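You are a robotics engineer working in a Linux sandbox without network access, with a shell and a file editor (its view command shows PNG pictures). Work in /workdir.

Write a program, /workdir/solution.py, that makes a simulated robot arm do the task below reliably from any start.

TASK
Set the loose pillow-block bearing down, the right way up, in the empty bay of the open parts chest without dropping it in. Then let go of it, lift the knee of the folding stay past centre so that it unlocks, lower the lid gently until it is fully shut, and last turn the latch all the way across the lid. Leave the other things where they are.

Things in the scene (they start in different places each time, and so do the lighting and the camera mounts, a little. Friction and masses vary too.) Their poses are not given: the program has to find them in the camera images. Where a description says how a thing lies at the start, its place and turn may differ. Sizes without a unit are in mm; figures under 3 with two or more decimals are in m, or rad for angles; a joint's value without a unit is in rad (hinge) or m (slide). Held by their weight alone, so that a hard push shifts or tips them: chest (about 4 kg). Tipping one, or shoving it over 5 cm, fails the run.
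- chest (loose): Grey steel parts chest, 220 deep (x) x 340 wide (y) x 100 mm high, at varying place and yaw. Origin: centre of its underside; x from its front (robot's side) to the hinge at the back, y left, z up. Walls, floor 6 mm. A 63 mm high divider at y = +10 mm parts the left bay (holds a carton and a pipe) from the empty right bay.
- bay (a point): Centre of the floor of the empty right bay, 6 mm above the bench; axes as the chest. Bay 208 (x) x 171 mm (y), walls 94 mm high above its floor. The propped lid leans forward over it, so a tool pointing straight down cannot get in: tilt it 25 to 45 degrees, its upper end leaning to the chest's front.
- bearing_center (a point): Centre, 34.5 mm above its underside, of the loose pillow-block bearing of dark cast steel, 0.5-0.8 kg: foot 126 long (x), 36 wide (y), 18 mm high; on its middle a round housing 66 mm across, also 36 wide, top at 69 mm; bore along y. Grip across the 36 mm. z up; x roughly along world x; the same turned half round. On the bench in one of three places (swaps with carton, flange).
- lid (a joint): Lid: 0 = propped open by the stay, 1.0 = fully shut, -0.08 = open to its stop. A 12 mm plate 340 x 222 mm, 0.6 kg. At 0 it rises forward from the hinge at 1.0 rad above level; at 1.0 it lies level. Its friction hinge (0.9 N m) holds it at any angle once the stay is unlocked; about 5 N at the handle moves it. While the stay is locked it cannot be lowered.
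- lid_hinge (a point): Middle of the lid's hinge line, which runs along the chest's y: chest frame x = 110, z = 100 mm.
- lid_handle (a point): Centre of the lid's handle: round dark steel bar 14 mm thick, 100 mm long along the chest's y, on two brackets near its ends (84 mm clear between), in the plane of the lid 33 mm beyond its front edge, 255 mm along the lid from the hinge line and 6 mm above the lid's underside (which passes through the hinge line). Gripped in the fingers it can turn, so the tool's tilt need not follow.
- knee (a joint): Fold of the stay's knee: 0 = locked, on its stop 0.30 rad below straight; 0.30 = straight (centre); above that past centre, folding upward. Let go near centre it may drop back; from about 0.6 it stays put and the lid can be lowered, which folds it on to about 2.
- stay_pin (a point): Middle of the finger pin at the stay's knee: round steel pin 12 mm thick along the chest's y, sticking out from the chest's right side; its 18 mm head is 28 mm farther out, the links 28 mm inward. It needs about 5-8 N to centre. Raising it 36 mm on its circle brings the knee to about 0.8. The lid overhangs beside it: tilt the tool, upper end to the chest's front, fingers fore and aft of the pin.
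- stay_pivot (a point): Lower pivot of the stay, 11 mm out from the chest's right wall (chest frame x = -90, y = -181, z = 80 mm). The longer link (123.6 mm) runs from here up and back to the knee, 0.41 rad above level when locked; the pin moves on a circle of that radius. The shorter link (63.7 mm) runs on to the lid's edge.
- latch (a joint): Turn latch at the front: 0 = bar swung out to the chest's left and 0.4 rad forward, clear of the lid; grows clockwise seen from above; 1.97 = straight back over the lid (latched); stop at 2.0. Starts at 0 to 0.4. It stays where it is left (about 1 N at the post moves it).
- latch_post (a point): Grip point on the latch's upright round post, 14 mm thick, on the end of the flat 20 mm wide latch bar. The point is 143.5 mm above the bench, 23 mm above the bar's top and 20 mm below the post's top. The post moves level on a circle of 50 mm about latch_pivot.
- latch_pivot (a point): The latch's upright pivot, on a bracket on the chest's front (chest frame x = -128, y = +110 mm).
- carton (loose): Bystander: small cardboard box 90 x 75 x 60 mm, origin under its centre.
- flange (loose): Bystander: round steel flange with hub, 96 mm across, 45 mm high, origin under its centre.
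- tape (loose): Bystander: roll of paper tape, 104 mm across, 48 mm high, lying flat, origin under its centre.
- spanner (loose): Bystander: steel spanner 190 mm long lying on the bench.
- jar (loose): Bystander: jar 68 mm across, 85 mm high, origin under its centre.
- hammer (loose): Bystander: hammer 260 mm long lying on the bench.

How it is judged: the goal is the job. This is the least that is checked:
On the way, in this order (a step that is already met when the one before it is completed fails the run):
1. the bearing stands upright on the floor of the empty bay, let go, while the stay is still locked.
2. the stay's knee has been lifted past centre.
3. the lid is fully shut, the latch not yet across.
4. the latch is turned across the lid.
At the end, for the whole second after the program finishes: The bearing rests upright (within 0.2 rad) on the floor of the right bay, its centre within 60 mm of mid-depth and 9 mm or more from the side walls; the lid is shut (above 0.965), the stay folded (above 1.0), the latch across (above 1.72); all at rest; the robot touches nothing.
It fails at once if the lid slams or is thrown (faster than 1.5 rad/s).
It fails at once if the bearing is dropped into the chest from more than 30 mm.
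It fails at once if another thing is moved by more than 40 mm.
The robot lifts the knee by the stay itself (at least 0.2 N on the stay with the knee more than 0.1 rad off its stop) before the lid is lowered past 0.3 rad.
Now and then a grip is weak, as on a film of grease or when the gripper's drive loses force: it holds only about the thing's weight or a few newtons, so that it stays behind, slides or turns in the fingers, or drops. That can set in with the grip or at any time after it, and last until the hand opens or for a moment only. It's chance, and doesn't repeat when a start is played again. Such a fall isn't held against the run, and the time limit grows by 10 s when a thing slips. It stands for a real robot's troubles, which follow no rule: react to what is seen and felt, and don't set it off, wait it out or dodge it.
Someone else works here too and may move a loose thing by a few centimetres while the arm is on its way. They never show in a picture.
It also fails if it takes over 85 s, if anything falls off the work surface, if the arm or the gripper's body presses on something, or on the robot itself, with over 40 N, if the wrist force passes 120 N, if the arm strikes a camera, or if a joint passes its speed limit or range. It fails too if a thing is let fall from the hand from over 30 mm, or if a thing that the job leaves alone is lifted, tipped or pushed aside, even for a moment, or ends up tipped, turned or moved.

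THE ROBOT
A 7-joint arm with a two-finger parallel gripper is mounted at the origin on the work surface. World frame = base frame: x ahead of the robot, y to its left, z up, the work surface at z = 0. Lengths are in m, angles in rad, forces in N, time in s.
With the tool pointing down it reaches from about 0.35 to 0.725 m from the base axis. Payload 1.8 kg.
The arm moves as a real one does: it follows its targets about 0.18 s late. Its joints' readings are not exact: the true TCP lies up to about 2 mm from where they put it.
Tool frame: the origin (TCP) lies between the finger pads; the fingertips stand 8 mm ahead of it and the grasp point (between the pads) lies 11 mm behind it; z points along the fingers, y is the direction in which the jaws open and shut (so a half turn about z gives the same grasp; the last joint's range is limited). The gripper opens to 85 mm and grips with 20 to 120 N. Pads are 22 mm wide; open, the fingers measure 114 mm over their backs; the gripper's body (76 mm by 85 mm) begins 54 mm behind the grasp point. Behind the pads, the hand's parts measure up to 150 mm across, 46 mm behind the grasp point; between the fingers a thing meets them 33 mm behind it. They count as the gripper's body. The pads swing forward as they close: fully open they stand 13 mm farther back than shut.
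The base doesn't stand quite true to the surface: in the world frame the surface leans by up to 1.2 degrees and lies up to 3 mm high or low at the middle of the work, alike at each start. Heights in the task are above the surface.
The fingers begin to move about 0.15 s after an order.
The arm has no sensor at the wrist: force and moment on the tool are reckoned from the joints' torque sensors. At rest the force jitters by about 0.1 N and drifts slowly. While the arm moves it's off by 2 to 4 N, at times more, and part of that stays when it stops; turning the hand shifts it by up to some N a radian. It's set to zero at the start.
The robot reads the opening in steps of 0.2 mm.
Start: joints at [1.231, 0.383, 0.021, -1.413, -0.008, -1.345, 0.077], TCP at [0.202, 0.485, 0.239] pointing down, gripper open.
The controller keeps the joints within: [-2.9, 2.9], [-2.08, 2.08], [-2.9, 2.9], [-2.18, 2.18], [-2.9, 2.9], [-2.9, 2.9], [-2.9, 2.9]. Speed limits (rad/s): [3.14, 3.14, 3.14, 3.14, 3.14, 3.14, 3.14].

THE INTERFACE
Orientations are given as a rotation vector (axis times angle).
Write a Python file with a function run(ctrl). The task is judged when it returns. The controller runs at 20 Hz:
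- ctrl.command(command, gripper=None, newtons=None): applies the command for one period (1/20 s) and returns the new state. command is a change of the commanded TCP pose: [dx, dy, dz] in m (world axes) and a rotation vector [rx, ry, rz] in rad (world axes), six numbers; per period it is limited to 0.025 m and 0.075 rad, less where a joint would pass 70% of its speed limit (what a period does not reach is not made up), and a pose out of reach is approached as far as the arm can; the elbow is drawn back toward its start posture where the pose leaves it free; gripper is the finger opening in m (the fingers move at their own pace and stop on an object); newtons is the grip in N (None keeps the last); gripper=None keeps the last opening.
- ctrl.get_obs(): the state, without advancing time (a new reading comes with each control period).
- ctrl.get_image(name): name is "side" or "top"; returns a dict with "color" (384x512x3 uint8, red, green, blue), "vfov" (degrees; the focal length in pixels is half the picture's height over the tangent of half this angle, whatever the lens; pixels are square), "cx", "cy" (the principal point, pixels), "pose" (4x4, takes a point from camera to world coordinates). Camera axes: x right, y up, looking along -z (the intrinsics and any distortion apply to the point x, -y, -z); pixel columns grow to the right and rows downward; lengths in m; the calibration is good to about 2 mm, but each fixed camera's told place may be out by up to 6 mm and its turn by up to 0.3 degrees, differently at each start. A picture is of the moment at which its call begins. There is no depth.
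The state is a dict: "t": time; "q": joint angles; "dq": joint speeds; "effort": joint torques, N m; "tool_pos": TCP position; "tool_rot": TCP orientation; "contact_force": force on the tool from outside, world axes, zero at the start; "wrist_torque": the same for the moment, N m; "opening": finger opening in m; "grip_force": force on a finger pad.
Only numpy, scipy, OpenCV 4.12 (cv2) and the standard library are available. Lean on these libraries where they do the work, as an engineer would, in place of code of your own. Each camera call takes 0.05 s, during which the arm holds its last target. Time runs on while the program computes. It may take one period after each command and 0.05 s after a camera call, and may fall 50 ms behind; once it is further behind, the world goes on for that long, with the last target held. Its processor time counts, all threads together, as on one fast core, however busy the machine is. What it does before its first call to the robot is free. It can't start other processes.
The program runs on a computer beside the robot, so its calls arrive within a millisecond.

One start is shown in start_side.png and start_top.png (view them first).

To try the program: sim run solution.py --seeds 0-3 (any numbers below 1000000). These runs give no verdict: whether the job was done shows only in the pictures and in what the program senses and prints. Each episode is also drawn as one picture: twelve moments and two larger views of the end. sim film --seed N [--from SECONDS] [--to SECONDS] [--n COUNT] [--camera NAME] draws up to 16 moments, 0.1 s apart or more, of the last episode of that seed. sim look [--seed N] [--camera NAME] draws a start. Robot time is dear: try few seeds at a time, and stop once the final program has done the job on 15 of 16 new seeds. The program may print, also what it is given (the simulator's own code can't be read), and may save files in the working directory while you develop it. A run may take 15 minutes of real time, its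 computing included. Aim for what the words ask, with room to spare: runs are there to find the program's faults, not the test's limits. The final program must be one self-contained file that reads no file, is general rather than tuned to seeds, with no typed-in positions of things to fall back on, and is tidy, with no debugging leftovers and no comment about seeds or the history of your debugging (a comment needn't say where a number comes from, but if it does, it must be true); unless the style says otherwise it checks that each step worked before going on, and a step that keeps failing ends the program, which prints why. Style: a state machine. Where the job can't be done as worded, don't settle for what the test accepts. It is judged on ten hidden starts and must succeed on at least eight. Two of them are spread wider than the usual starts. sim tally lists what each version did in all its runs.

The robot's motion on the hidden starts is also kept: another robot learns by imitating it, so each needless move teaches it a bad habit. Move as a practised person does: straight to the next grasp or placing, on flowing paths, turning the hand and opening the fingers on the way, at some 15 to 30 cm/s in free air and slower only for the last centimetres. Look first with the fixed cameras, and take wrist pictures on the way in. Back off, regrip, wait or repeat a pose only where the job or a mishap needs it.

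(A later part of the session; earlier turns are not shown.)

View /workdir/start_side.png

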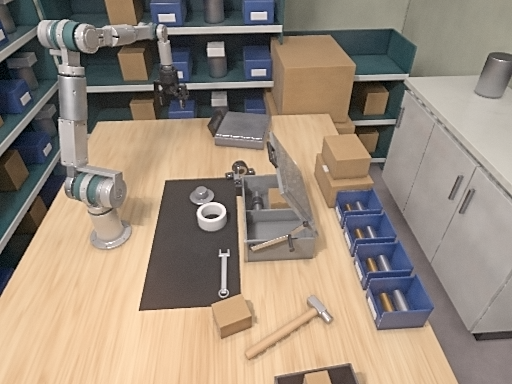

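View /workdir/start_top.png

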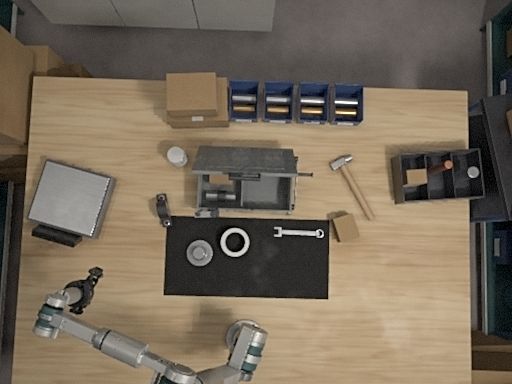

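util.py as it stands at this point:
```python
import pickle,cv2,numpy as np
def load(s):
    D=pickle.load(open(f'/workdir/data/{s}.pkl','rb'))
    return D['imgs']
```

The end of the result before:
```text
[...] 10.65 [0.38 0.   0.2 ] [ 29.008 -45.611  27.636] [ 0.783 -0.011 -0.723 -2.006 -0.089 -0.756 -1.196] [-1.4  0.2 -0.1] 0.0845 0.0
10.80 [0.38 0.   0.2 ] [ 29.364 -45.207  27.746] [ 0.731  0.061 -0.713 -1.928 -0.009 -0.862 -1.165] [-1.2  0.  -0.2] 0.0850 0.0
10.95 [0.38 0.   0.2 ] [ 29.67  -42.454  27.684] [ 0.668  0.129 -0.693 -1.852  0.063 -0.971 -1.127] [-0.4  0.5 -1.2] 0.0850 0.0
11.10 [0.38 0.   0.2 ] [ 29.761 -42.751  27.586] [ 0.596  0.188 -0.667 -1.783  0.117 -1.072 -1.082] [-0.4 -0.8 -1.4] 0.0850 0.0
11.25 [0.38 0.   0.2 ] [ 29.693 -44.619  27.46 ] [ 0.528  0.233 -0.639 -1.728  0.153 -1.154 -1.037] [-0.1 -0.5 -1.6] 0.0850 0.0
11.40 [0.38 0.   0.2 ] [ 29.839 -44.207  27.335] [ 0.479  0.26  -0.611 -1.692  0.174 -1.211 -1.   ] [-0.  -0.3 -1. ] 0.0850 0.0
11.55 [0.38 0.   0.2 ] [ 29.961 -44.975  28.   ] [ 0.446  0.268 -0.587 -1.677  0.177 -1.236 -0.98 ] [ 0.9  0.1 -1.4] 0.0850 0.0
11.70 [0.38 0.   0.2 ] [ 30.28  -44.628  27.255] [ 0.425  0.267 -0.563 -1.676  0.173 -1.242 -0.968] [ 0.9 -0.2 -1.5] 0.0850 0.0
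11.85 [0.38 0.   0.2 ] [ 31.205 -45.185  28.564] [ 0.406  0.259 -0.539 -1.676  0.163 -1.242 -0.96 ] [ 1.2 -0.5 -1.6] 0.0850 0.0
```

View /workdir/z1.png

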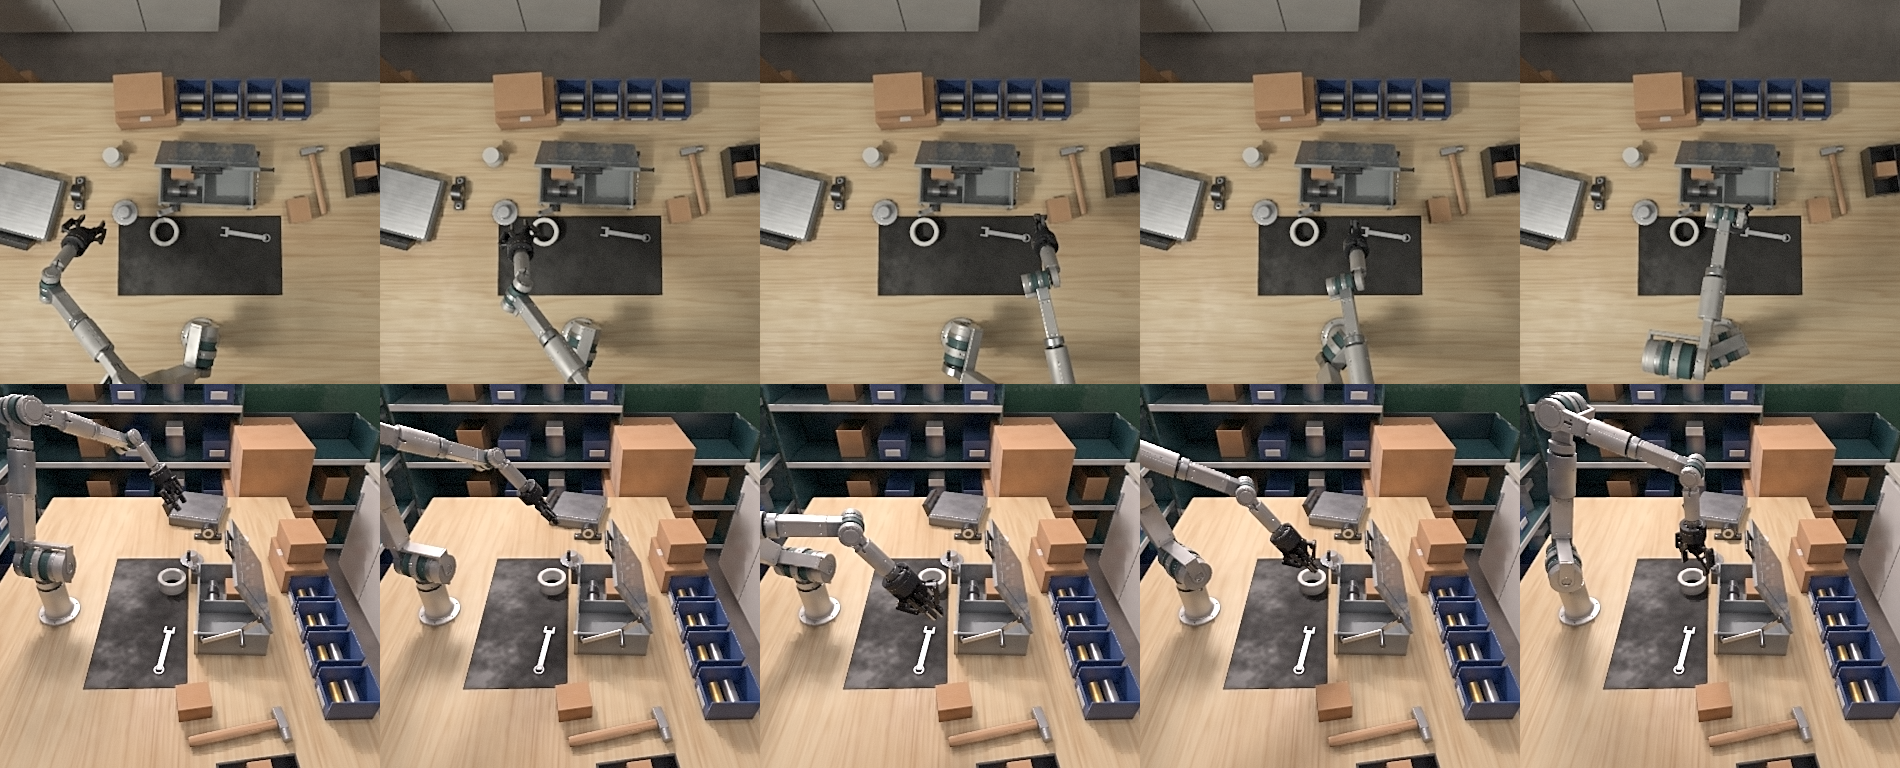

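```bash
cd /workdir; cat > fitkin.py <<'E'
import pickle,numpy as np
from scipy.spatial.transform import Rotation as Rot
from scipy.optimize import least_squares
import itertools
np.set_printoptions(precision=4,suppress=True,linewidth=200)
L,I=pickle.load(open('data/kin.pkl','rb'))
Q=np.array([o['q'] for _,_,o,_ in L]);P=np.array([o['tool_pos'] for _,_,o,_ in L]);R=Rot.from_rotvec([o['tool_rot'] for _,_,o,_ in L])
best=[]
for sg in itertools.product((1,-1),repeat=7):
    ax=np.array([[0,0,1],[0,1,0]]*4)[:7]*np.array(sg)[:,None]
    r=Rot.identity(len(Q))
    for j in range(7): r=r*Rot.from_rotvec(Q[:,j,None]*ax[j])
    d=r.inv()*R; m=d.mean(); best.append(((d*m.inv()).magnitude().mean(),sg,m.as_rotvec()))
best.sort(key=lambda b:b[0]); print(best[:3])
sg=best[0][1];ax=np.array([[0,0,1],[0,1,0]]*4)[:7]*np.array(sg)[:,None]
r=Rot.identity(len(Q));Ms=[r.as_matrix()]
for j in range(7): r=r*Rot.from_rotvec(Q[:,j,None]*ax[j]);Ms.append(r.as_matrix())
cols=[(0,0),(0,1),(0,2),(1,0),(1,1),(2,0),(2,2),(3,0),(3,1),(4,0),(4,2),(5,0),(5,1),(6,0),(6,2),(7,0),(7,1)]
A=np.stack([Ms[i][:,:,k].ravel() for i,k in cols],1)
x=np.linalg.lstsq(A,P.ravel(),rcond=None)[0];print([(c,round(v,4)) for c,v in zip(cols,x)],np.abs(A@x-P.ravel()).max())
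E
python3 fitkin.py
```

```text
[(np.float64(4.537731931893066e-16), (1, 1, 1, -1, 1, -1, 1), array([0.    , 0.    , 3.1412])), (np.float64(0.5298462563685333), (-1, -1, 1, 1, 1, 1, 1), array([-0.1441, -0.2223,  0.7001])), (np.float64(0.5346529224384402), (1, -1, 1, -1, -1, -1, 1), array([-0.2909, -0.4637,  2.5757]))]
[((0, 0), np.float64(-0.0)), ((0, 1), np.float64(0.0)), ((0, 2), np.float64(0.2136)), ((1, 0), np.float64(-0.0)), ((1, 1), np.float64(0.0607)), ((2, 0), np.float64(-0.0)), ((2, 2), np.float64(0.4412)), ((3, 0), np.float64(0.0)), ((3, 1), np.float64(-0.0576)), ((4, 0), np.float64(-0.0)), ((4, 2), np.float64(0.3666)), ((5, 0), np.float64(-0.0)), ((5, 1), np.float64(-0.0397)), ((6, 0), np.float64(0.0)), ((6, 2), np.float64(0.301)), ((7, 0), np.float64(0.0)), ((7, 1), np.float64(0.0))] 7.771561172376096e-16
```

```bash
cd /workdir; cat > v0.py <<'E'
import numpy as np, cv2, time
from scipy.spatial.transform import Rotation as Rot
from scipy.optimize import least_squares
from util import load
def rz(a): c,s=np.cos(a),np.sin(a); return np.array([[c,-s,0],[s,c,0],[0,0,1.]])
def ry(a): c,s=np.cos(a),np.sin(a); return np.array([[c,0,s],[0,1.,0],[-s,0,c]])
class View:
    def __init__(s,img):
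        s.rgb=img['color']; s.f=192/np.tan(np.radians(img['vfov'])/2); s.c=np.array([img['cx'],img['cy']])
        s.R=img['pose'][:3,:3]*[1,-1,-1]; s.t=img['pose'][:3,3].copy()
        l=np.log(s.rgb.astype(np.float32)+20)
        s.feat=np.dstack([l.mean(2),2*(l[...,0]-l[...,2])])
    def proj(s,P):
        c=(P-s.t)@s.R; return c[...,:2]/c[...,2:]*s.f+s.c
    def sample(s,im,uv):
        sh=uv.shape[:-1]; m=uv.reshape(-1,sh[-1],2).astype(np.float32)
        return cv2.remap(im,m,None,cv2.INTER_LINEAR,borderMode=cv2.BORDER_REPLICATE).reshape(sh+im.shape[2:])
def lidpt(a,y,n,lid=0.):
    e=1-lid; return np.array([.11-a*np.cos(e)+n*np.sin(e),y,.1+a*np.sin(e)+n*np.cos(e)])
def model(lid=0):
    E=[]
    def loop(P): E.extend(zip(P,P[1:]+P[:1]))
    def rect(a,b,z): return [np.array(p) for p in ((-a,-b,z),(a,-b,z),(a,b,z),(-a,b,z))]
    loop(rect(.11,.17,.1));loop(rect(.104,.164,.1));loop(rect(.11,.17,0));E.extend(zip(rect(.11,.17,0),rect(.11,.17,.1)))
    for n in (0,.012): loop([lidpt(a,y,n,lid) for a,y in ((0,-.17),(.222,-.17),(.222,.17),(0,.17))])
    for y in (.007,.013): E.append((np.array([-.104,y,.069]),np.array([.104,y,.069])))
    return E
def boxes(lid=0):
    I=np.eye(3)
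    B=[((0,s*.167,.05),(.11,.003,.05),I) for s in (1,-1)]+[((s*.107,0,.05),(.003,.17,.05),I) for s in (1,-1)]+[((0,0,.003),(.11,.17,.003),I),(lidpt(.111,0,.006,lid),(.111,.17,.006),ry(1-lid))]
    return B
def hidden(P,eye,B):
    h=np.zeros(len(P),bool)
    for c,half,R in B:
        o=(P-c)@R; d=(eye-P)@R+1e-12; hh=np.array(half)-.0005
        a,b=(-hh-o)/d,(hh-o)/d
        lo,hi=np.minimum(a,b).max(1),np.maximum(a,b).min(1)
        h|=(lo<hi)&(hi>0)
    return h
def samples(E,step):
    P,T,K=[],[],[]
    for k,(a,b) in enumerate(E):
        L=np.linalg.norm(b-a);n=max(1,round(L/step))
        for u in (np.arange(n)+.5)/n: P.append(a+u*(b-a));T.append((b-a)/L);K.append(k)
    return np.array(P),np.array(T),np.array(K)
def orient_maps(v,blur):
    f=cv2.GaussianBlur(v.feat,(0,0),.7)
    gx,gy=cv2.Sobel(f,-1,1,0)/8,cv2.Sobel(f,-1,0,1)/8
    out=[]
    for a in np.arange(12)*np.pi/12:
        c,s=np.float32(np.cos(a)),np.float32(np.sin(a))
        n=np.linalg.norm(gx*c+gy*s,axis=2);t=np.linalg.norm(gy*c-gx*s,axis=2)
        out.append(cv2.GaussianBlur(np.clip((n-2*t)/.08,0,1),(0,0),blur))
    return np.array(out)
def search(views,xs,ys,yaws,blur):
    P,T,K=samples(model(),.03);G=np.stack(np.meshgrid(xs,ys,[0],indexing='ij'),-1).reshape(-1,3);c=G.mean(0)
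    S=np.zeros((len(yaws),len(G)))
    for v in views:
        M=orient_maps(v,blur)
        for i,a in enumerate(yaws):
            R=rz(a);ok=~hidden(P,(v.t-c)@R,boxes());p=P[ok]@R.T
            d=v.proj(p+c+.01*T[ok]@R.T)-v.proj(p+c);b=np.round((np.arctan2(d[:,1],d[:,0])+np.pi/2)/np.pi*12).astype(int)%12
            uv=np.round(v.proj(G[:,None]+p)).astype(int)
            S[i]+=M[b,uv[...,1].clip(0,383),uv[...,0].clip(0,511)].mean(1)
    i,j=np.unravel_index(S.argmax(),S.shape);return np.r_[G[j,:2],yaws[i]],S.max()/len(views)
def draw(v,Pw,box,sc=5,col=(0,0,255)):
    x0,y0,w,h=box
    im=cv2.resize(np.ascontiguousarray(v.rgb[y0:y0+h,x0:x0+w,::-1]),None,fx=sc,fy=sc,interpolation=cv2.INTER_CUBIC)
    for u in (v.proj(Pw)-[x0,y0]+.5)*sc-.5: cv2.circle(im,tuple(np.round(u).astype(int)),1,col,-1)
    return im
if __name__=='__main__':
    out={};ims=[]
    for s in range(24):
        V=[View(i) for n,i in load(s)[:2]];t=time.time()
        p,sc=search(V,np.arange(.46,.72,.01),np.arange(-.2,.2,.01),np.arange(-.4,.41,.05),1.5)
        r=[search([v],p[0]+np.arange(-.02,.0201,.001),p[1]+np.arange(-.02,.0201,.001),p[2]+np.arange(-.05,.051,.01),.5) for v in V]
        print(s,p.round(3),round(sc,2),r[0][0].round(3),((r[1][0]-r[0][0])*1000).round(),round(r[0][1],2),round(r[1][1],2))
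        out[s]=(r[0][0],r[1][0])
        if s<3:
          row=[]
          for v,(q,_) in zip(V,r):
            P,T,K=samples(model(),.008);R=rz(q[2]);c=np.r_[q[:2],0];ok=~hidden(P,(v.t-c)@R,boxes())
            u=v.proj(c+[0,0,.11]).astype(int);row.append(draw(v,P[ok]@R.T+c,(u[0]-65,u[1]-65,130,130)))
          ims.append(np.vstack(row))
    cv2.imwrite('z1.png',np.hstack(ims));import pickle;pickle.dump(out,open('data/coarse.pkl','wb'))
E
python3 v0.py
```

View /workdir/z1.png

```text
0 [ 0.59 -0.02 -0.05] 0.54 [ 0.595 -0.024 -0.05 ] [-4. -2. 10.] 0.74 0.69
1 [0.59 0.   0.15] 0.53 [0.586 0.005 0.14 ] [  6. -21.   0.] 0.74 0.71
2 [ 0.59 -0.09 -0.1 ] 0.54 [ 0.598 -0.092 -0.13 ] [-3.  3. 10.] 0.72 0.69
3 [ 0.55 -0.04 -0.  ] 0.59 [ 0.548 -0.04   0.01 ] [ 1. -1. 20.] 0.74 0.7
4 [ 0.61 -0.04 -0.1 ] 0.53 [ 0.606 -0.037 -0.14 ] [ 1.  1. 30.] 0.73 0.66
5 [ 0.58  0.14 -0.05] 0.59 [ 0.582  0.137 -0.05 ] [ -1.   4. -10.] 0.73 0.73
6 [ 0.55 -0.13 -0.05] 0.56 [ 0.552 -0.13  -0.05 ] [ 3.  9. 20.] 0.75 0.71
7 [ 0.56 -0.04 -0.05] 0.54 [ 0.559 -0.045 -0.07 ] [-4.  4. 10.] 0.72 0.67
8 [ 0.51  0.   -0.1 ] 0.49 [ 0.513  0.003 -0.15 ] [-1. -7. 30.] 0.72 0.61
9 [ 0.59  0.06 -0.1 ] 0.48 [ 0.598  0.067 -0.08 ] [-14.   0.   0.] 0.69 0.67
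10 [ 0.61 -0.05 -0.1 ] 0.52 [ 0.609 -0.052 -0.1  ] [-1. 12.  0.] 0.7 0.67
11 [ 0.59 -0.05 -0.15] 0.52 [ 0.591 -0.048 -0.13 ] [8. 4. 0.] 0.75 0.66
12 [ 0.56  0.   -0.1 ] 0.53 [ 0.568  0.003 -0.09 ] [-12.  -4. -10.] 0.69 0.63
13 [ 0.53  0.06 -0.1 ] 0.49 [ 0.532  0.064 -0.08 ] [-10.  -1.  20.] 0.7 0.63
14 [ 0.57 -0.02  0.1 ] 0.54 [ 0.566 -0.015  0.11 ] [ 2. -9.  0.] 0.68 0.67
15 [ 0.6   0.05 -0.15] 0.53 [ 0.598  0.049 -0.13 ] [ -4.  -7. -10.] 0.65 0.67
16 [ 0.6   0.05 -0.  ] 0.54 [ 0.602  0.047 -0.05 ] [ 2.  1. 10.] 0.73 0.64
17 [ 0.55 -0.02 -0.05] 0.56 [ 0.547 -0.021 -0.04 ] [ 4. -3. 10.] 0.75 0.69
18 [0.58 0.07 0.05] 0.56 [0.578 0.074 0.08 ] [ -2.   7. -10.] 0.76 0.69
19 [ 0.61  0.05 -0.15] 0.49 [ 0.609  0.055 -0.14 ] [-3. -8. 30.] 0.64 0.63
20 [ 0.58 -0.09 -0.  ] 0.58 [ 0.576 -0.09   0.01 ] [ 2. -2. 10.] 0.77 0.66
21 [ 0.57  0.11 -0.1 ] 0.47 [ 0.575  0.118 -0.12 ] [-11. -18.  20.] 0.63 0.68
22 [0.56 0.06 0.05] 0.57 [0.562 0.058 0.05 ] [ 0.  3. 10.] 0.72 0.67
23 [ 0.57  0.06 -0.1 ] 0.55 [ 0.578  0.063 -0.12 ] [-8.  0.  0.] 0.65 0.76
```

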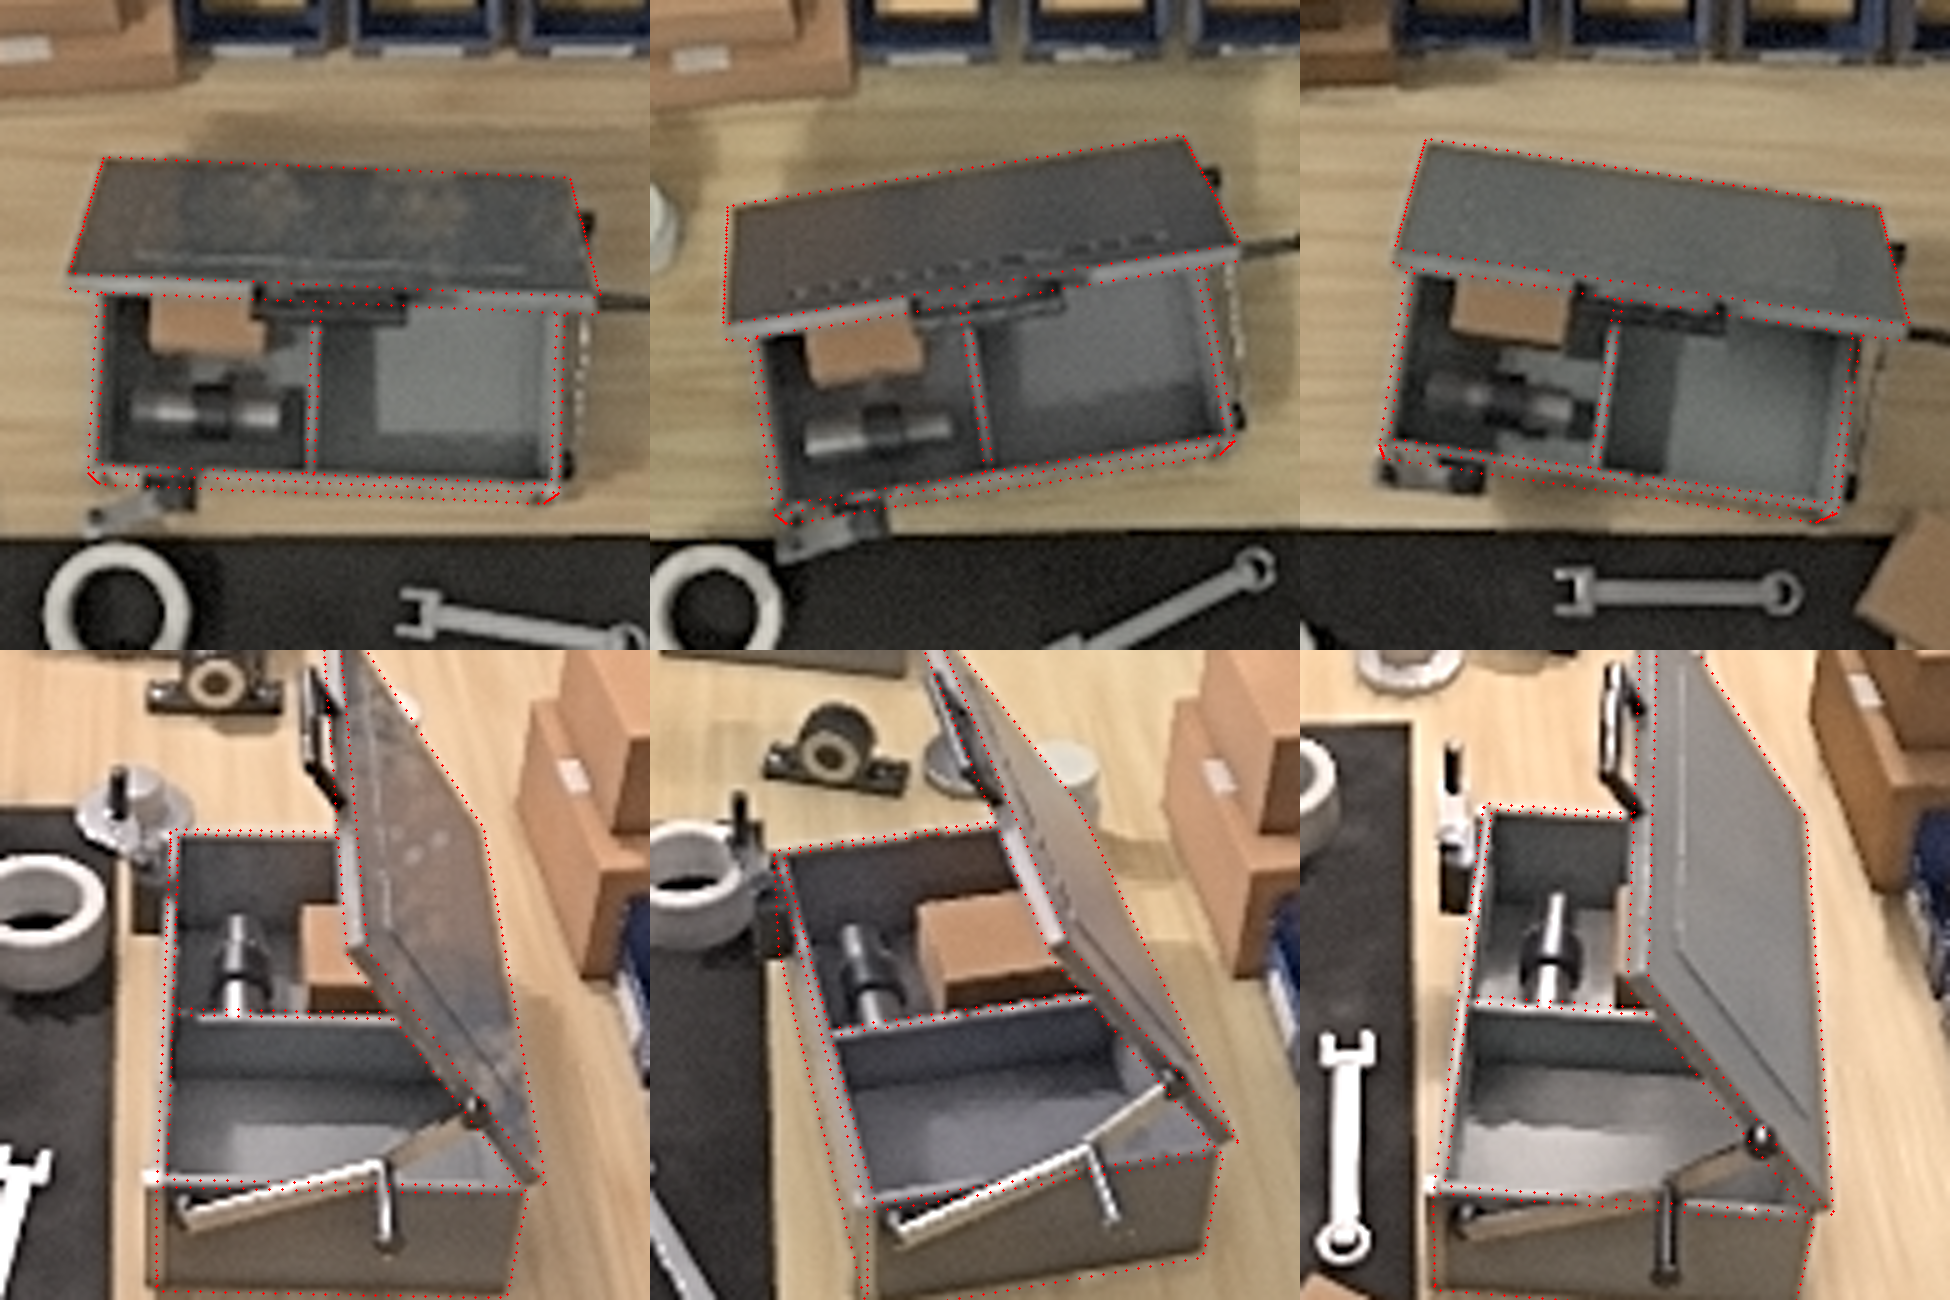

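```bash
cd /workdir; python3 - <<'E'
from v0 import *
rows=[[],[]]
for s in (0,1,3,9):
    for k,(n,i) in enumerate(load(s)[:2]):
        v=View(i);u=v.proj(np.array([0,0,.03])).astype(int);a=np.arange(40)/40*2*np.pi
        P=np.c_[.07*np.cos(a),.07*np.sin(a),0*a]
        rows[k].append(draw(v,P,(u[0]-30,u[1]-30,60,60),8))
cv2.imwrite('z1.png',np.vstack([np.hstack(r) for r in rows]))
E
```

View /workdir/z1.png

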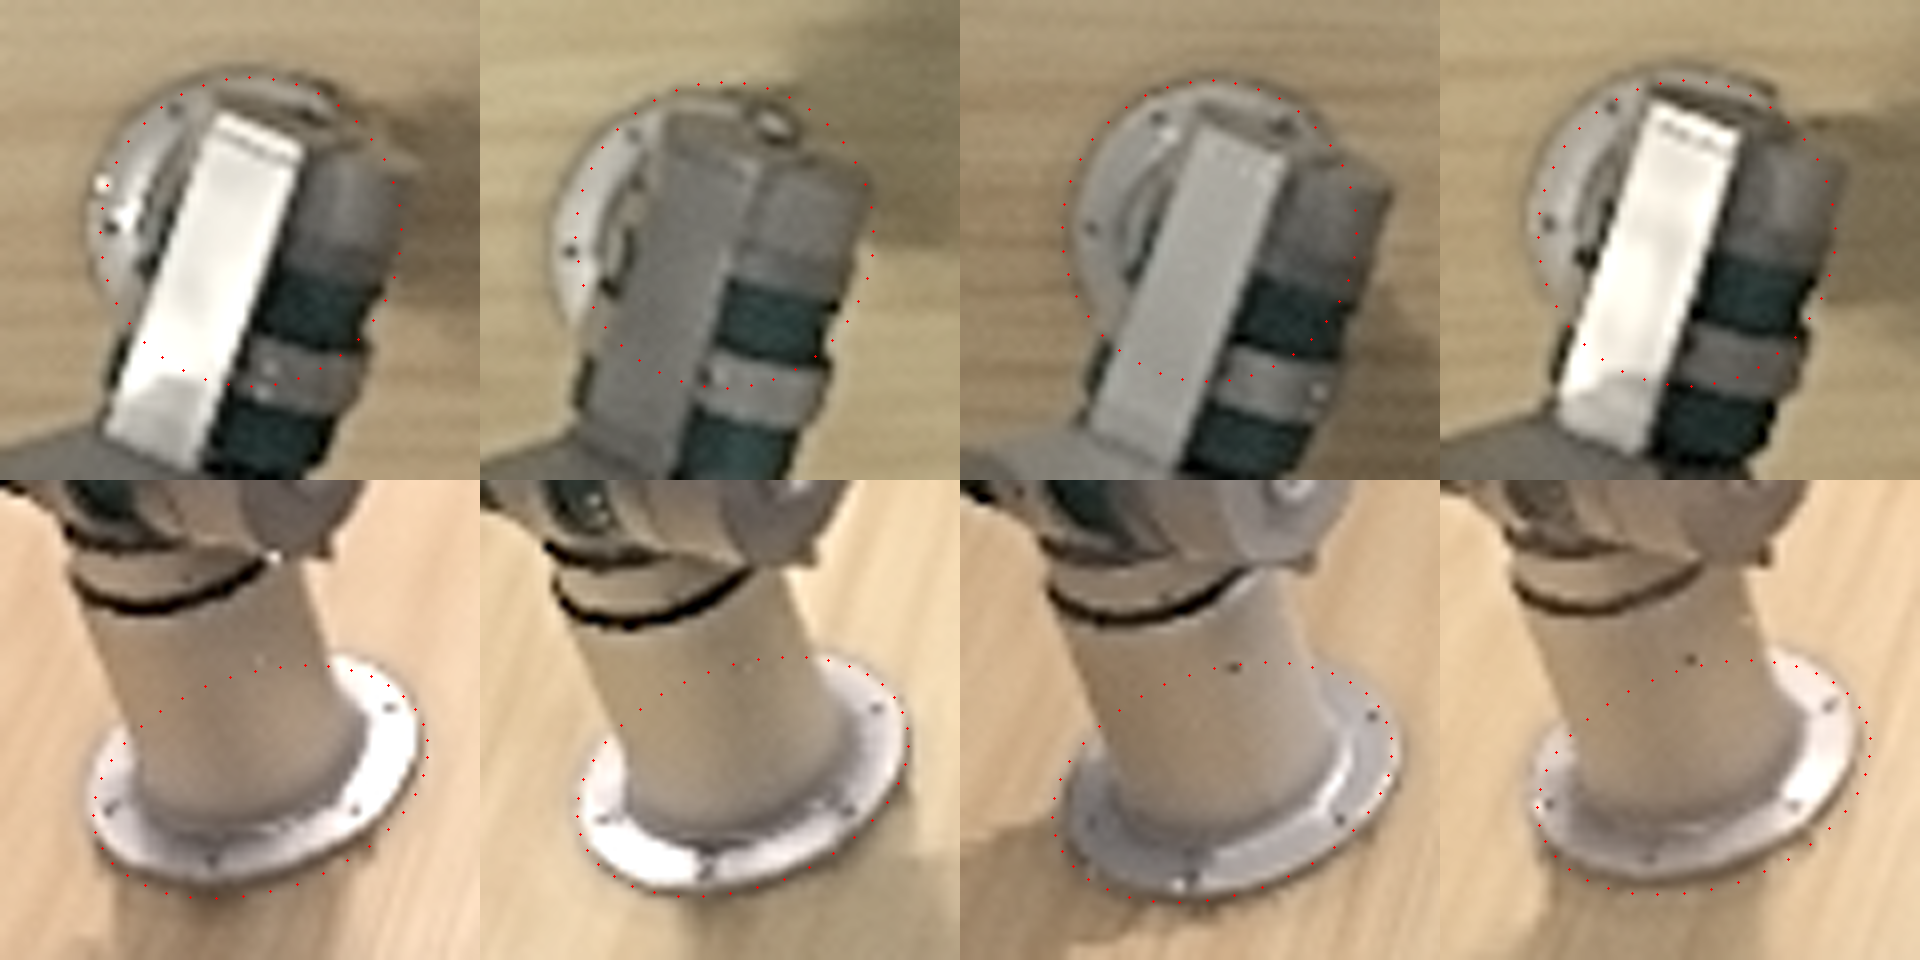

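```bash
cd /workdir; cat > v1.py <<'E'
from v0 import *
import pickle
np.set_printoptions(precision=1,suppress=True,linewidth=200)
def pr(v,P,fix):
    c=(P-v.t-fix[:3])@(Rot.from_rotvec(fix[3:]).as_matrix()@v.R); return c[...,:2]/c[...,2:]*v.f+v.c
def measure(v,P,T,fix,sig,w=(1,1)):
    uv=pr(v,P,fix);t=pr(v,P+.002*T,fix)-uv;t/=np.linalg.norm(t,axis=1)[:,None];n=t[:,::-1]*[1,-1]
    o=np.arange(-6,6.01,.25)
    g=sum(v.sample(v.feat,uv[:,None]+o[:,None]*n[:,None]+k*t[:,None]) for k in (-1,0,1))/3*w
    g=np.linalg.norm(g[:,4:]-g[:,:-4],axis=2);o=o[2:-2]
    peak=np.zeros_like(g,bool);peak[:,1:-1]=(g[:,1:-1]>=g[:,2:])&(g[:,1:-1]>g[:,:-2])
    k=(peak*np.sqrt(g)*np.exp(-.5*(o/sig)**2)).argmax(1);i=np.arange(len(k))
    return uv+o[k,None]*n,n,np.clip(g[i,k]/.1,0,1)*(k>0)
def plane(pl,xy): return pl[0]+pl[1]*(xy[...,0]-.5)+pl[2]*xy[...,1]
def frame(p,pl):
    return Rot.from_rotvec([pl[2],-pl[1],0]).as_matrix()@rz(p[2]),np.r_[p[:2],plane(pl,p[:2])]
def ring(a0,a1,r,z):
    a=np.radians(np.arange(a0,a1,6));return np.c_[r*np.cos(a),r*np.sin(a),0*a+z],np.c_[-np.sin(a),np.cos(a),0*a]
def bases(b):
    return [ring(10,125,b[0],b[1]),[np.vstack(x) for x in zip(ring(-135,5,b[2],b[3]),ring(15,55,b[2],b[4]),ring(-190,-145,b[2],b[4]))]]
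def fit(V,p,pl,b,usebase=True):
    x=np.r_[p,np.zeros(12)];P,T,K=samples(model(),.015);R,c=frame(p,pl)
    ok=[~hidden(P,(v.t-c)@R,boxes()) for v in V];B=bases(b)
    for sig in (4,3,1.5,1):
        R,c=frame(x,pl);F=x[3:].reshape(2,6)
        M=[measure(v,P[o]@R.T+c,T[o]@R.T,f,sig) for v,o,f in zip(V,ok,F)]
        MB=[measure(v,bb[0],bb[1],f,sig+1,(.5,1)) for v,bb,f in zip(V,B,F)]
        def res(x,pl=pl,b=b,M=M,MB=MB,sig=sig):
            R,c=frame(x,pl);F=x[3:].reshape(2,6);r=[]
            for v,o,f,m,bb,mb in zip(V,ok,F,M,bases(b),MB):
                r.append(((pr(v,P[o]@R.T+c,f)-m[0])*m[1]).sum(1)*m[2])
                r.append(((pr(v,bb[0],f)-mb[0])*mb[1]).sum(1)*mb[2]*usebase)
            r=np.concatenate(r);r=r/np.sqrt(np.sqrt(1+(r/(.4*sig))**2))/.9
            return np.r_[r,(F/([.0035]*3+[.002]*3)).ravel()]
        x=least_squares(res,x,x_scale=.005,method='lm',max_nfev=80).x
    return x,res
def mat(v,fix,pl):
    # mat corners from its four sides
    C=np.array([[.43,.27],[.43,-.31],[.15,-.31],[.15,.27]]);out=[]
    xs=np.arange(.1,.5,.001);ys=np.arange(-.4,.4,.001);G=np.stack(np.meshgrid(xs,ys,indexing='ij'),-1);G=np.dstack([G,plane(pl,G)])
    im=v.sample(v.rgb.astype(np.float32).mean(2),pr(v,G,fix))
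    gx=np.median(np.gradient(im,axis=0)[:,200:600],1);gy=np.median(np.gradient(im,axis=1)[100:300],0)
    f=lambda g,c:(lambda w:(w*c).sum()/w.sum())(np.clip(g-g.max()*.6,0,None))
    gx2=np.percentile(np.gradient(im,axis=0)[:,200:600],70,axis=1)
    return np.array([f(gx2,xs),f(-gx,xs),f(gy,ys),f(-gy,ys)])
if __name__=='__main__':
    co=pickle.load(open('data/coarse.pkl','rb'));VV=[[View(i) for n,i in load(s)[:2]] for s in range(24)]
    g=np.array([0,0,0,.07,.006,.07,0,.008])
    for it in range(3):
        Fs=[fit(V,(co[s][0]+co[s][1])/2,g[:3],g[3:]) for s,V in enumerate(VV)]
        H=np.zeros((8,8));gr=np.zeros(8)
        for x,res in Fs:
            z=np.r_[x,g];f=lambda z:res(z[:15],z[15:18],z[18:]);r=f(z);J=np.array([(f(z+1e-5*e)-r)/1e-5 for e in np.eye(23)]).T
            Q=np.linalg.qr(J[:,:15])[0];Jg=J[:,15:]-Q@(Q.T@J[:,15:]);H+=Jg.T@Jg;gr+=Jg.T@r
        H[4,4]+=1e8
        g=g-np.linalg.solve(H,gr);print(g*1000,np.sqrt(np.diag(np.linalg.inv(H)))*1000)
    for ub in (None,0,1):
        X=np.array([fit(V,(co[s][0]+co[s][1])/2,g[:3],g[3:],ub or 0)[0] for s,V in enumerate(VV)])
        if ub is None: X[:,3:]=0
        m=np.array([[mat(v,f,g[:3]) for v,f in zip(V,x[3:].reshape(2,6))] for V,x in zip(VV,X)])*1000
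        print(ub,m.mean(0).ravel(),m.std(0).ravel(),X[:,3:].mean(0)*1000)
    print(m[:,0]-m[:,0].mean(0))
E
time python3 v1.py
```

```text
[-2.4  0.4 -5.6 70.4  6.  67.9  3.3  6.2] [0.7 0.6 0.9 0.4 0.1 0.4 1.  1.5]
[-4.1  1.4 -9.4 70.6  6.  67.7  2.5  4.8] [0.7 0.6 0.9 0.4 0.1 0.3 0.9 1.2]
[ -4.9   2.  -11.7  70.7   6.   67.7   2.    4. ] [0.7 0.6 0.9 0.4 0.1 0.3 0.9 1.2]
None [ 444.   151.5  310.6 -308.2  443.2  149.5  309.9 -305.8] [14.1  4.3  4.6  5.1 10.2  8.8 15.7  3.9] [0. 0. 0. 0. 0. 0. 0. 0. 0. 0. 0. 0.]
0 [ 443.1  150.4  313.1 -306.2  444.   151.1  307.2 -307.6] [14.4  2.8  3.7  3.9  9.5 10.4 13.3  2.9] [-0.6  1.2  1.3  0.6  0.2  0.3  0.6 -1.2 -0.8 -0.2  0.2 -0.4]
1 [ 444.2  151.8  311.6 -307.5  445.3  152.5  304.8 -308.8] [15.2  1.   1.   1.1 10.3 10.1 16.8  1.2] [ 0.   0.5  0.9  0.2 -0.2  0.3  1.4 -1.9 -1.  -0.4 -0.1 -0.5]
[[  7.3   1.7  -1.2  -2.1]
 [  5.7   1.2  -1.2   0.4]
 [  4.2  -0.3   0.8   0.4]
 [ -3.9  -1.9  -1.2  -2. ]
 [  4.8   0.3  -0.7   1.3]
 [  4.2  -0.7  -0.8  -0.5]
 [  3.9   0.    0.2  -0.2]
 [  4.2  -0.2   0.1   0.9]
 [-47.8  -0.3  -1.   -0.9]
 [  4.7  -0.1  -0.5  -0.4]
 [  5.   -0.    0.6  -0.6]
 [  3.7  -0.9   2.    0.1]
 [  5.9   1.6   1.2   2.6]
 [-51.9   0.7  -1.5  -1.7]
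 [  5.2  -0.6   1.2   0.7]
 [  5.   -1.2   0.5   0. ]
 [  6.2   1.6  -0.1  -0.6]
 [  3.5  -0.8   0.8  -0.2]
 [  6.    1.5   0.4   1.6]
 [  5.2   0.6   1.3   1.2]
 [  4.   -1.2   0.7  -0.7]
 [  4.6  -1.1  -0.3   0.6]
 [  4.8   0.1  -1.6  -1. ]
 [  5.3   0.    0.5   0.8]]

real	0m52.276s
user	0m51.915s
sys	0m1.267s
```

```bash
cd /workdir; cat > probe.py <<'E'
import pickle, numpy as np
from scipy.spatial.transform import Rotation as Rot
def run(ctrl):
    o=ctrl.get_obs(); p=o['tool_pos'].copy(); R=Rot.from_rotvec(o['tool_rot']); L=[]
    def step(pn,Rn,tag):
        nonlocal p,R,o
        o=ctrl.command(np.r_[pn-p,(Rn*R.inv()).as_rotvec()],0.0,20); p,R=pn,Rn
        L.append((p.copy(),R.as_rotvec(),o,tag))
    def go(p1,R1,T):
        p0,R0=p.copy(),R; w=(R1*R0.inv()).as_rotvec(); n=int(T*20)
        for k in range(1,n+1):
            s=min(k/n,1); s=s*s*(3-2*s)
            step(p0+s*(np.array(p1)-p0),Rot.from_rotvec(s*w)*R0,0)
    D=Rot.from_matrix([[1,0,0],[0,-1,0],[0,0,-1]])
    for i,(x,y,a,T) in enumerate([(.25,.41,.9,1),(.38,0,.3,2),(.28,-.42,0,2),(.66,-.18,0,2)]):
        Rr=Rot.from_euler('z',a)*D
        go([x,y,.14],Rr,T);go([x,y,.025],Rr,.8)
        for k in range(8): step(p,R,0)
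        f0=o['contact_force'][2]
        while o['contact_force'][2]-f0<9 and p[2]>-.03: step(p-[0,0,.001],R,1)
        for k in range(8): step(p,R,2)
        for k in range(10): step(p+[0,0,.001],R,3)
        go([x,y,.14],Rr,.7)
    pickle.dump(L,open('/workdir/data/probe.pkl','wb'))
E
sim run probe.py --seeds 5; python3 - <<'E'
import pickle,numpy as np
np.set_printoptions(precision=1,suppress=True,linewidth=200)
L=pickle.load(open('data/probe.pkl','rb'))
for p,r,o,g in L:
  if g and p[2]<.016: print(g,'%.2f'%o['t'],p*1000,(o['tool_pos'])*1000,o['contact_force'],'%.2f'%o['q'][3])
E
```

```text
seed 5: ran (23.9 s)
  peaks (forces smoothed over 0.04 s; joint_speed as a share of its limit): {'wrist_N': 35.27, 'joint_speed': 0.28}
seed 5 drawn, picture: /workdir/pics/film_26_5.png
1 run
1 2.65 [250. 410.  16.] [254.  409.4  20. ] [ 0.8 -1.2  0.8] -1.83
1 2.70 [250. 410.  15.] [254.  409.4  19. ] [ 0.8 -1.   0.6] -1.83
1 2.75 [250. 410.  14.] [254.  409.4  18. ] [ 0.4 -1.   0.5] -1.83
1 2.80 [250. 410.  13.] [254.  409.4  17. ] [ 0.4 -1.2  0.8] -1.83
1 2.85 [250. 410.  12.] [254.  409.4  16. ] [ 0.6 -0.7  0.9] -1.84
1 2.90 [250. 410.  11.] [254.  409.3  15. ] [ 0.7 -0.7  0.7] -1.84
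1 2.95 [250. 410.  10.] [254.  409.4  14. ] [ 1.1 -0.4  0.7] -1.84
1 3.00 [250. 410.   9.] [254.  409.4  13. ] [ 1.6 -0.8  0.4] -1.84
1 3.05 [250. 410.   8.] [254.  409.4  12. ] [ 1.1 -0.8  0.5] -1.84
1 3.10 [250. 410.   7.] [254.  409.4  11. ] [ 1.  -0.1  0.3] -1.84
1 3.15 [250. 410.   6.] [254.  409.4  10. ] [ 0.9 -0.5  0.5] -1.84
1 3.20 [250. 410.   5.] [254.  409.4   9. ] [ 0.9 -1.1  0.4] -1.84
1 3.25 [250. 410.   4.] [254.  409.4   8. ] [ 0.8 -0.8  0.4] -1.84
1 3.30 [250. 410.   3.] [254.  409.4   7. ] [ 0.6 -1.   0.9] -1.84
1 3.35 [250. 410.   2.] [254.  409.4   6. ] [ 0.4 -1.   0.6] -1.84
1 3.40 [250. 410.   1.] [254.  409.4   5. ] [ 0.6 -1.2  0.3] -1.84
1 3.45 [250. 410.  -0.] [254.  409.4   4. ] [ 0.6 -1.3 -0. ] -1.84
1 3.50 [250. 410.  -1.] [254.1 409.4   3. ] [ 1.  -1.2 -0.7] -1.84
1 3.55 [250. 410.  -2.] [254.  409.4   2. ] [ 0.7 -1.3 -0.6] -1.84
1 3.60 [250. 410.  -3.] [254.1 409.3   1.2] [-0.5 -1.5  7.8] -1.85
1 3.65 [250. 410.  -4.] [254.1 409.4   1.1] [-1.8 -2.9 12.6] -1.85
2 3.70 [250. 410.  -4.] [254.1 409.4   1. ] [-2.4 -4.6 17.4] -1.85
2 3.75 [250. 410.  -4.] [254.  409.4   1. ] [-3.  -6.2 20.6] -1.85
2 3.80 [250. 410.  -4.] [254.  409.4   1. ] [-3.3 -6.6 22.2] -1.85
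2 3.85 [250. 410.  -4.] [254.  409.4   1. ] [-4.1 -7.1 24. ] -1.85
2 3.90 [250. 410.  -4.] [254.  409.4   1. ] [-4.4 -7.1 24.2] -1.85
2 3.95 [250. 410.  -4.] [254.  409.4   1. ] [-4.5 -7.3 24.3] -1.85
2 4.00 [250. 410.  -4.] [254.  409.4   1. ] [-4.3 -7.3 24.3] -1.85
2 4.05 [250. 410.  -4.] [254.  409.4   1. ] [-4.4 -7.4 24.7] -1.85
3 4.10 [250. 410.  -3.] [254.  409.4   0.9] [-4.4 -7.2 25.6] -1.85
3 4.15 [250. 410.  -2.] [254.  409.4   1. ] [-4.5 -7.5 25.3] -1.85
3 4.20 [250. 410.  -1.] [254.  409.4   0.9] [-4.6 -7.3 25.3] -1.85
3 4.25 [250. 410.  -0.] [254.  409.4   1. ] [-4.7 -7.1 25.3] -1.85
3 4.30 [250. 410.   1.] [254.  409.4   1. ] [-4.1 -6.7 23.3] -1.85
3 4.35 [250. 410.   2.] [254.  409.4   1. ] [-2.4 -5.7 19. ] -1.85
3 4.40 [250. 410.   3.] [254.  409.4   1.1] [-0.8 -4.5 15.1] -1.85
3 4.45 [250. 410.   4.] [254.  409.4   1.1] [-0.2 -2.3 10.8] -1.85
3 4.50 [250. 410.   5.] [254.1 409.3   1.2] [ 0.5 -0.7  6.5] -1.85
3 4.55 [250. 410.   6.] [254.1 409.3   1.2] [ 0.7 -1.1  3.2] -1.85
1 8.90 [380.   0.  16.] [384.1  -0.7  20. ] [ 2.8 -1.1  1.5] -2.07
1 8.95 [380.   0.  15.] [384.1  -0.7  19. ] [ 2.3 -0.8  1.3] -2.07
1 9.00 [380.   0.  14.] [384.1  -0.7  18. ] [ 2.7 -1.   1.1] -2.07
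1 9.05 [380.   0.  13.] [384.   -0.7  17. ] [ 2.5 -0.6  1.4] -2.07
1 9.10 [380.   0.  12.] [384.   -0.7  16. ] [ 2.6 -0.6  1.5] -2.07
1 9.15 [380.   0.  11.] [384.   -0.7  15. ] [ 3.  -0.1  2.1] -2.07
1 9.20 [380.   0.  10.] [384.   -0.7  14. ] [ 3.6 -0.3  1.9] -2.08
1 9.25 [380.   0.   9.] [384.   -0.7  13. ] [ 3.3 -0.2  2.3] -2.08
1 9.30 [380.   0.   8.] [384.   -0.7  12. ] [ 3.2 -0.4  2.6] -2.08
1 9.35 [380.   0.   7.] [384.   -0.7  11. ] [ 3.4 -0.7  2.9] -2.08
1 9.40 [380.   0.   6.] [384.   -0.7  10. ] [ 3.3 -0.7  2.3] -2.08
1 9.45 [380.   0.   5.] [384.   -0.7   9. ] [ 3.  -0.8  2.1] -2.08
1 9.50 [380.   0.   4.] [384.   -0.7   8. ] [ 3.  -1.2  2.1] -2.08
1 9.55 [380.   0.   3.] [384.   -0.7   7.7] [ 0.8 -0.1 11.1] -2.08
2 9.60 [380.   0.   3.] [384.   -0.7   7.6] [-1.   0.  22.2] -2.08
2 9.65 [380.   0.   3.] [384.1  -0.6   7.5] [-2.6  0.5 27.8] -2.08
2 9.70 [380.   0.   3.] [384.1  -0.6   7.5] [-3.5  1.4 31.9] -2.08
2 9.75 [380.   0.   3.] [384.1  -0.7   7.5] [-4.2  1.5 33.7] -2.08
2 9.80 [380.   0.   3.] [384.1  -0.7   7.5] [-4.2  1.8 35. ] -2.08
2 9.85 [380.   0.   3.] [384.1  -0.7   7.5] [-4.4  1.8 35.4] -2.08
2 9.90 [380.   0.   3.] [384.1  -0.7   7.5] [-4.5  2.  35.4] -2.08
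2 9.95 [380.   0.   3.] [384.1  -0.7   7.5] [-4.2  1.8 35.4] -2.08
3 10.00 [380.   0.   4.] [384.1  -0.7   7.5] [-4.5  2.  35.4] -2.08
3 10.05 [380.   0.   5.] [384.1  -0.7   7.5] [-4.3  2.  35.4] -2.08
3 10.10 [380.   0.   6.] [384.1  -0.7   7.5] [-4.4  2.1 35.3] -2.08
3 10.15 [380.   0.   7.] [384.1  -0.7   7.5] [-4.3  2.  35.2] -2.08
3 10.20 [380.   0.   8.] [384.1  -0.7   7.5] [-2.8  1.  29.7] -2.08
3 10.25 [380.   0.   9.] [384.1  -0.6   7.6] [-1.1  0.3 23.6] -2.08
3 10.30 [380.   0.  10.] [384.   -0.6   7.6] [ 1.4 -0.7 16. ] -2.08
3 10.35 [380.   0.  11.] [384.   -0.6   7.7] [ 3.5 -1.1  9.9] -2.08
3 10.40 [380.   0.  12.] [384.   -0.7   7.7] [ 3.8 -0.2  5.8] -2.08
3 10.45 [380.   0.  13.] [383.9  -0.7   7.9] [ 3.5 -0.4  1.4] -2.08
1 14.80 [ 280. -420.   16.] [ 284.2 -420.8   20.6] [ 2.7 -1.5  1.1] -1.73
1 14.85 [ 280. -420.   15.] [ 284.3 -421.    20. ] [ 2.5 -1.   1.6] -1.73
1 14.90 [ 280. -420.   14.] [ 284.3 -421.1   19.2] [ 2.7 -1.2  1.7] -1.73
1 14.95 [ 280. -420.   13.] [ 284.3 -421.    18.1] [ 2.4 -1.4  1.9] -1.74
1 15.00 [ 280. -420.   12.] [ 284.3 -420.9   17. ] [ 2.2 -1.7  2. ] -1.74
1 15.05 [ 280. -420.   11.] [ 284.2 -420.9   15.8] [ 1.9 -1.5  2.1] -1.74
1 15.10 [ 280. -420.   10.] [ 284.2 -420.8   14.6] [ 2.  -1.2  1.4] -1.74
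1 15.15 [ 280. -420.    9.] [ 284.1 -420.8   13.5] [ 2.2 -1.4  1.4] -1.74
1 15.20 [ 280. -420.    8.] [ 284.2 -421.    13.2] [ 1.7 -0.9  6.7] -1.74
1 15.25 [ 280. -420.    7.] [ 284.2 -421.    13.1] [ 0.4  2.  15.2] -1.74
2 15.30 [ 280. -420.    7.] [ 284.2 -421.    13.1] [-0.5  2.9 19. ] -1.74
2 15.35 [ 280. -420.    7.] [ 284.2 -421.    13.1] [-0.9  4.2 22.4] -1.74
2 15.40 [ 280. -420.    7.] [ 284.2 -421.    13. ] [-0.9  5.3 26.8] -1.74
2 15.45 [ 280. -420.    7.] [ 284.2 -421.    13. ] [-1.   6.5 30.1] -1.74
2 15.50 [ 280. -420.    7.] [ 284.2 -421.    13. ] [-1.3  7.1 33.2] -1.74
2 15.55 [ 280. -420.    7.] [ 284.2 -421.    12.9] [-0.9  7.8 34.5] -1.74
2 15.60 [ 280. -420.    7.] [ 284.2 -421.    12.9] [-1.1  8.3 34.4] -1.74
2 15.65 [ 280. -420.    7.] [ 284.2 -421.    12.9] [-1.   8.  34.7] -1.74
3 15.70 [ 280. -420.    8.] [ 284.2 -421.    12.9] [-1.2  7.8 34.6] -1.74
3 15.75 [ 280. -420.    9.] [ 284.2 -421.    13. ] [-1.3  7.6 33.4] -1.74
3 15.80 [ 280. -420.   10.] [ 284.2 -421.    13. ] [-0.9  7.1 30.8] -1.74
3 15.85 [ 280. -420.   11.] [ 284.2 -421.    13. ] [-1.1  6.4 28.1] -1.75
3 15.90 [ 280. -420.   12.] [ 284.2 -421.    13. ] [-1.5  5.5 24.7] -1.75
3 15.95 [ 280. -420.   13.] [ 284.2 -421.    13.1] [-1.5  4.8 21.1] -1.75
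3 16.00 [ 280. -420.   14.] [ 284.2 -421.    13.1] [-0.8  3.  16.7] -1.75
3 16.05 [ 280. -420.   15.] [ 284.2 -421.    13.2] [-0.1  1.7 12.2] -1.75
3 16.10 [ 280. -420.   16.] [ 284.2 -421.    13.2] [0.8 0.4 8.5] -1.75
1 20.50 [ 660. -180.   16.] [ 664.  -180.6   20. ] [ 4.  -1.8  1.3] -1.10
1 20.55 [ 660. -180.   15.] [ 664.  -180.6   19. ] [ 4.1 -1.9  1.4] -1.10
1 20.60 [ 660. -180.   14.] [ 664.  -180.6   18. ] [ 4.2 -2.   1.5] -1.11
1 20.65 [ 660. -180.   13.] [ 664.  -180.6   17. ] [ 4.3 -2.2  1.4] -1.11
1 20.70 [ 660. -180.   12.] [ 664.  -180.6   16. ] [ 4.1 -2.2  1.6] -1.11
1 20.75 [ 660. -180.   11.] [ 664.  -180.6   15. ] [ 4.  -2.5  2. ] -1.11
1 20.80 [ 660. -180.   10.] [ 664.  -180.6   14. ] [ 3.5 -2.2  1.8] -1.11
1 20.85 [ 660. -180.    9.] [ 664.  -180.6   13. ] [ 3.8 -2.5  2.2] -1.11
1 20.90 [ 660. -180.    8.] [ 664.2 -180.6   12.5] [ 3.5 -2.3  2.1] -1.11
1 20.95 [ 660. -180.    7.] [ 664.2 -180.6   12.5] [ 2.7 -1.6  7.1] -1.11
1 21.00 [ 660. -180.    6.] [ 664.2 -180.6   12.4] [ 0.9 -0.9 11.4] -1.11
2 21.05 [ 660. -180.    6.] [ 664.2 -180.6   12.4] [-0.1 -0.5 13.9] -1.11
2 21.10 [ 660. -180.    6.] [ 664.2 -180.6   12.4] [-1.  -0.4 15.8] -1.11
2 21.15 [ 660. -180.    6.] [ 664.2 -180.6   12.4] [-1.4 -0.7 16.8] -1.11
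2 21.20 [ 660. -180.    6.] [ 664.2 -180.6   12.4] [-1.7 -0.9 17.2] -1.11
2 21.25 [ 660. -180.    6.] [ 664.2 -180.6   12.3] [-1.9 -0.7 17.8] -1.11
2 21.30 [ 660. -180.    6.] [ 664.2 -180.6   12.3] [-1.9 -0.5 18.1] -1.11
2 21.35 [ 660. -180.    6.] [ 664.2 -180.6   12.3] [-2.3 -0.3 18.1] -1.11
2 21.40 [ 660. -180.    6.] [ 664.2 -180.6   12.3] [-2.1 -0.3 18.3] -1.11
3 21.45 [ 660. -180.    7.] [ 664.2 -180.6   12.3] [-1.9 -0.5 18.4] -1.11
3 21.50 [ 660. -180.    8.] [ 664.2 -180.6   12.3] [-2.1 -0.2 18.6] -1.11
3 21.55 [ 660. -180.    9.] [ 664.2 -180.6   12.3] [-1.9 -0.5 18.7] -1.11
3 21.60 [ 660. -180.   10.] [ 664.2 -180.6   12.3] [-2.2 -0.3 18.7] -1.11
3 21.65 [ 660. -180.   11.] [ 664.2 -180.6   12.3] [-1.8 -0.3 18.1] -1.11
3 21.70 [ 660. -180.   12.] [ 664.2 -180.6   12.3] [-0.5 -0.7 17.5] -1.11
3 21.75 [ 660. -180.   13.] [ 664.2 -180.6   12.3] [ 0.8 -0.9 16.9] -1.11
3 21.80 [ 660. -180.   14.] [ 664.2 -180.6   12.4] [ 2.3 -1.2 15.3] -1.11
3 21.85 [ 660. -180.   15.] [ 664.2 -180.6   12.4] [ 3.6 -1.7 12.6] -1.11
3 21.90 [ 660. -180.   16.] [ 664.2 -180.6   12.4] [ 4.1 -2.1 10.8] -1.11
```

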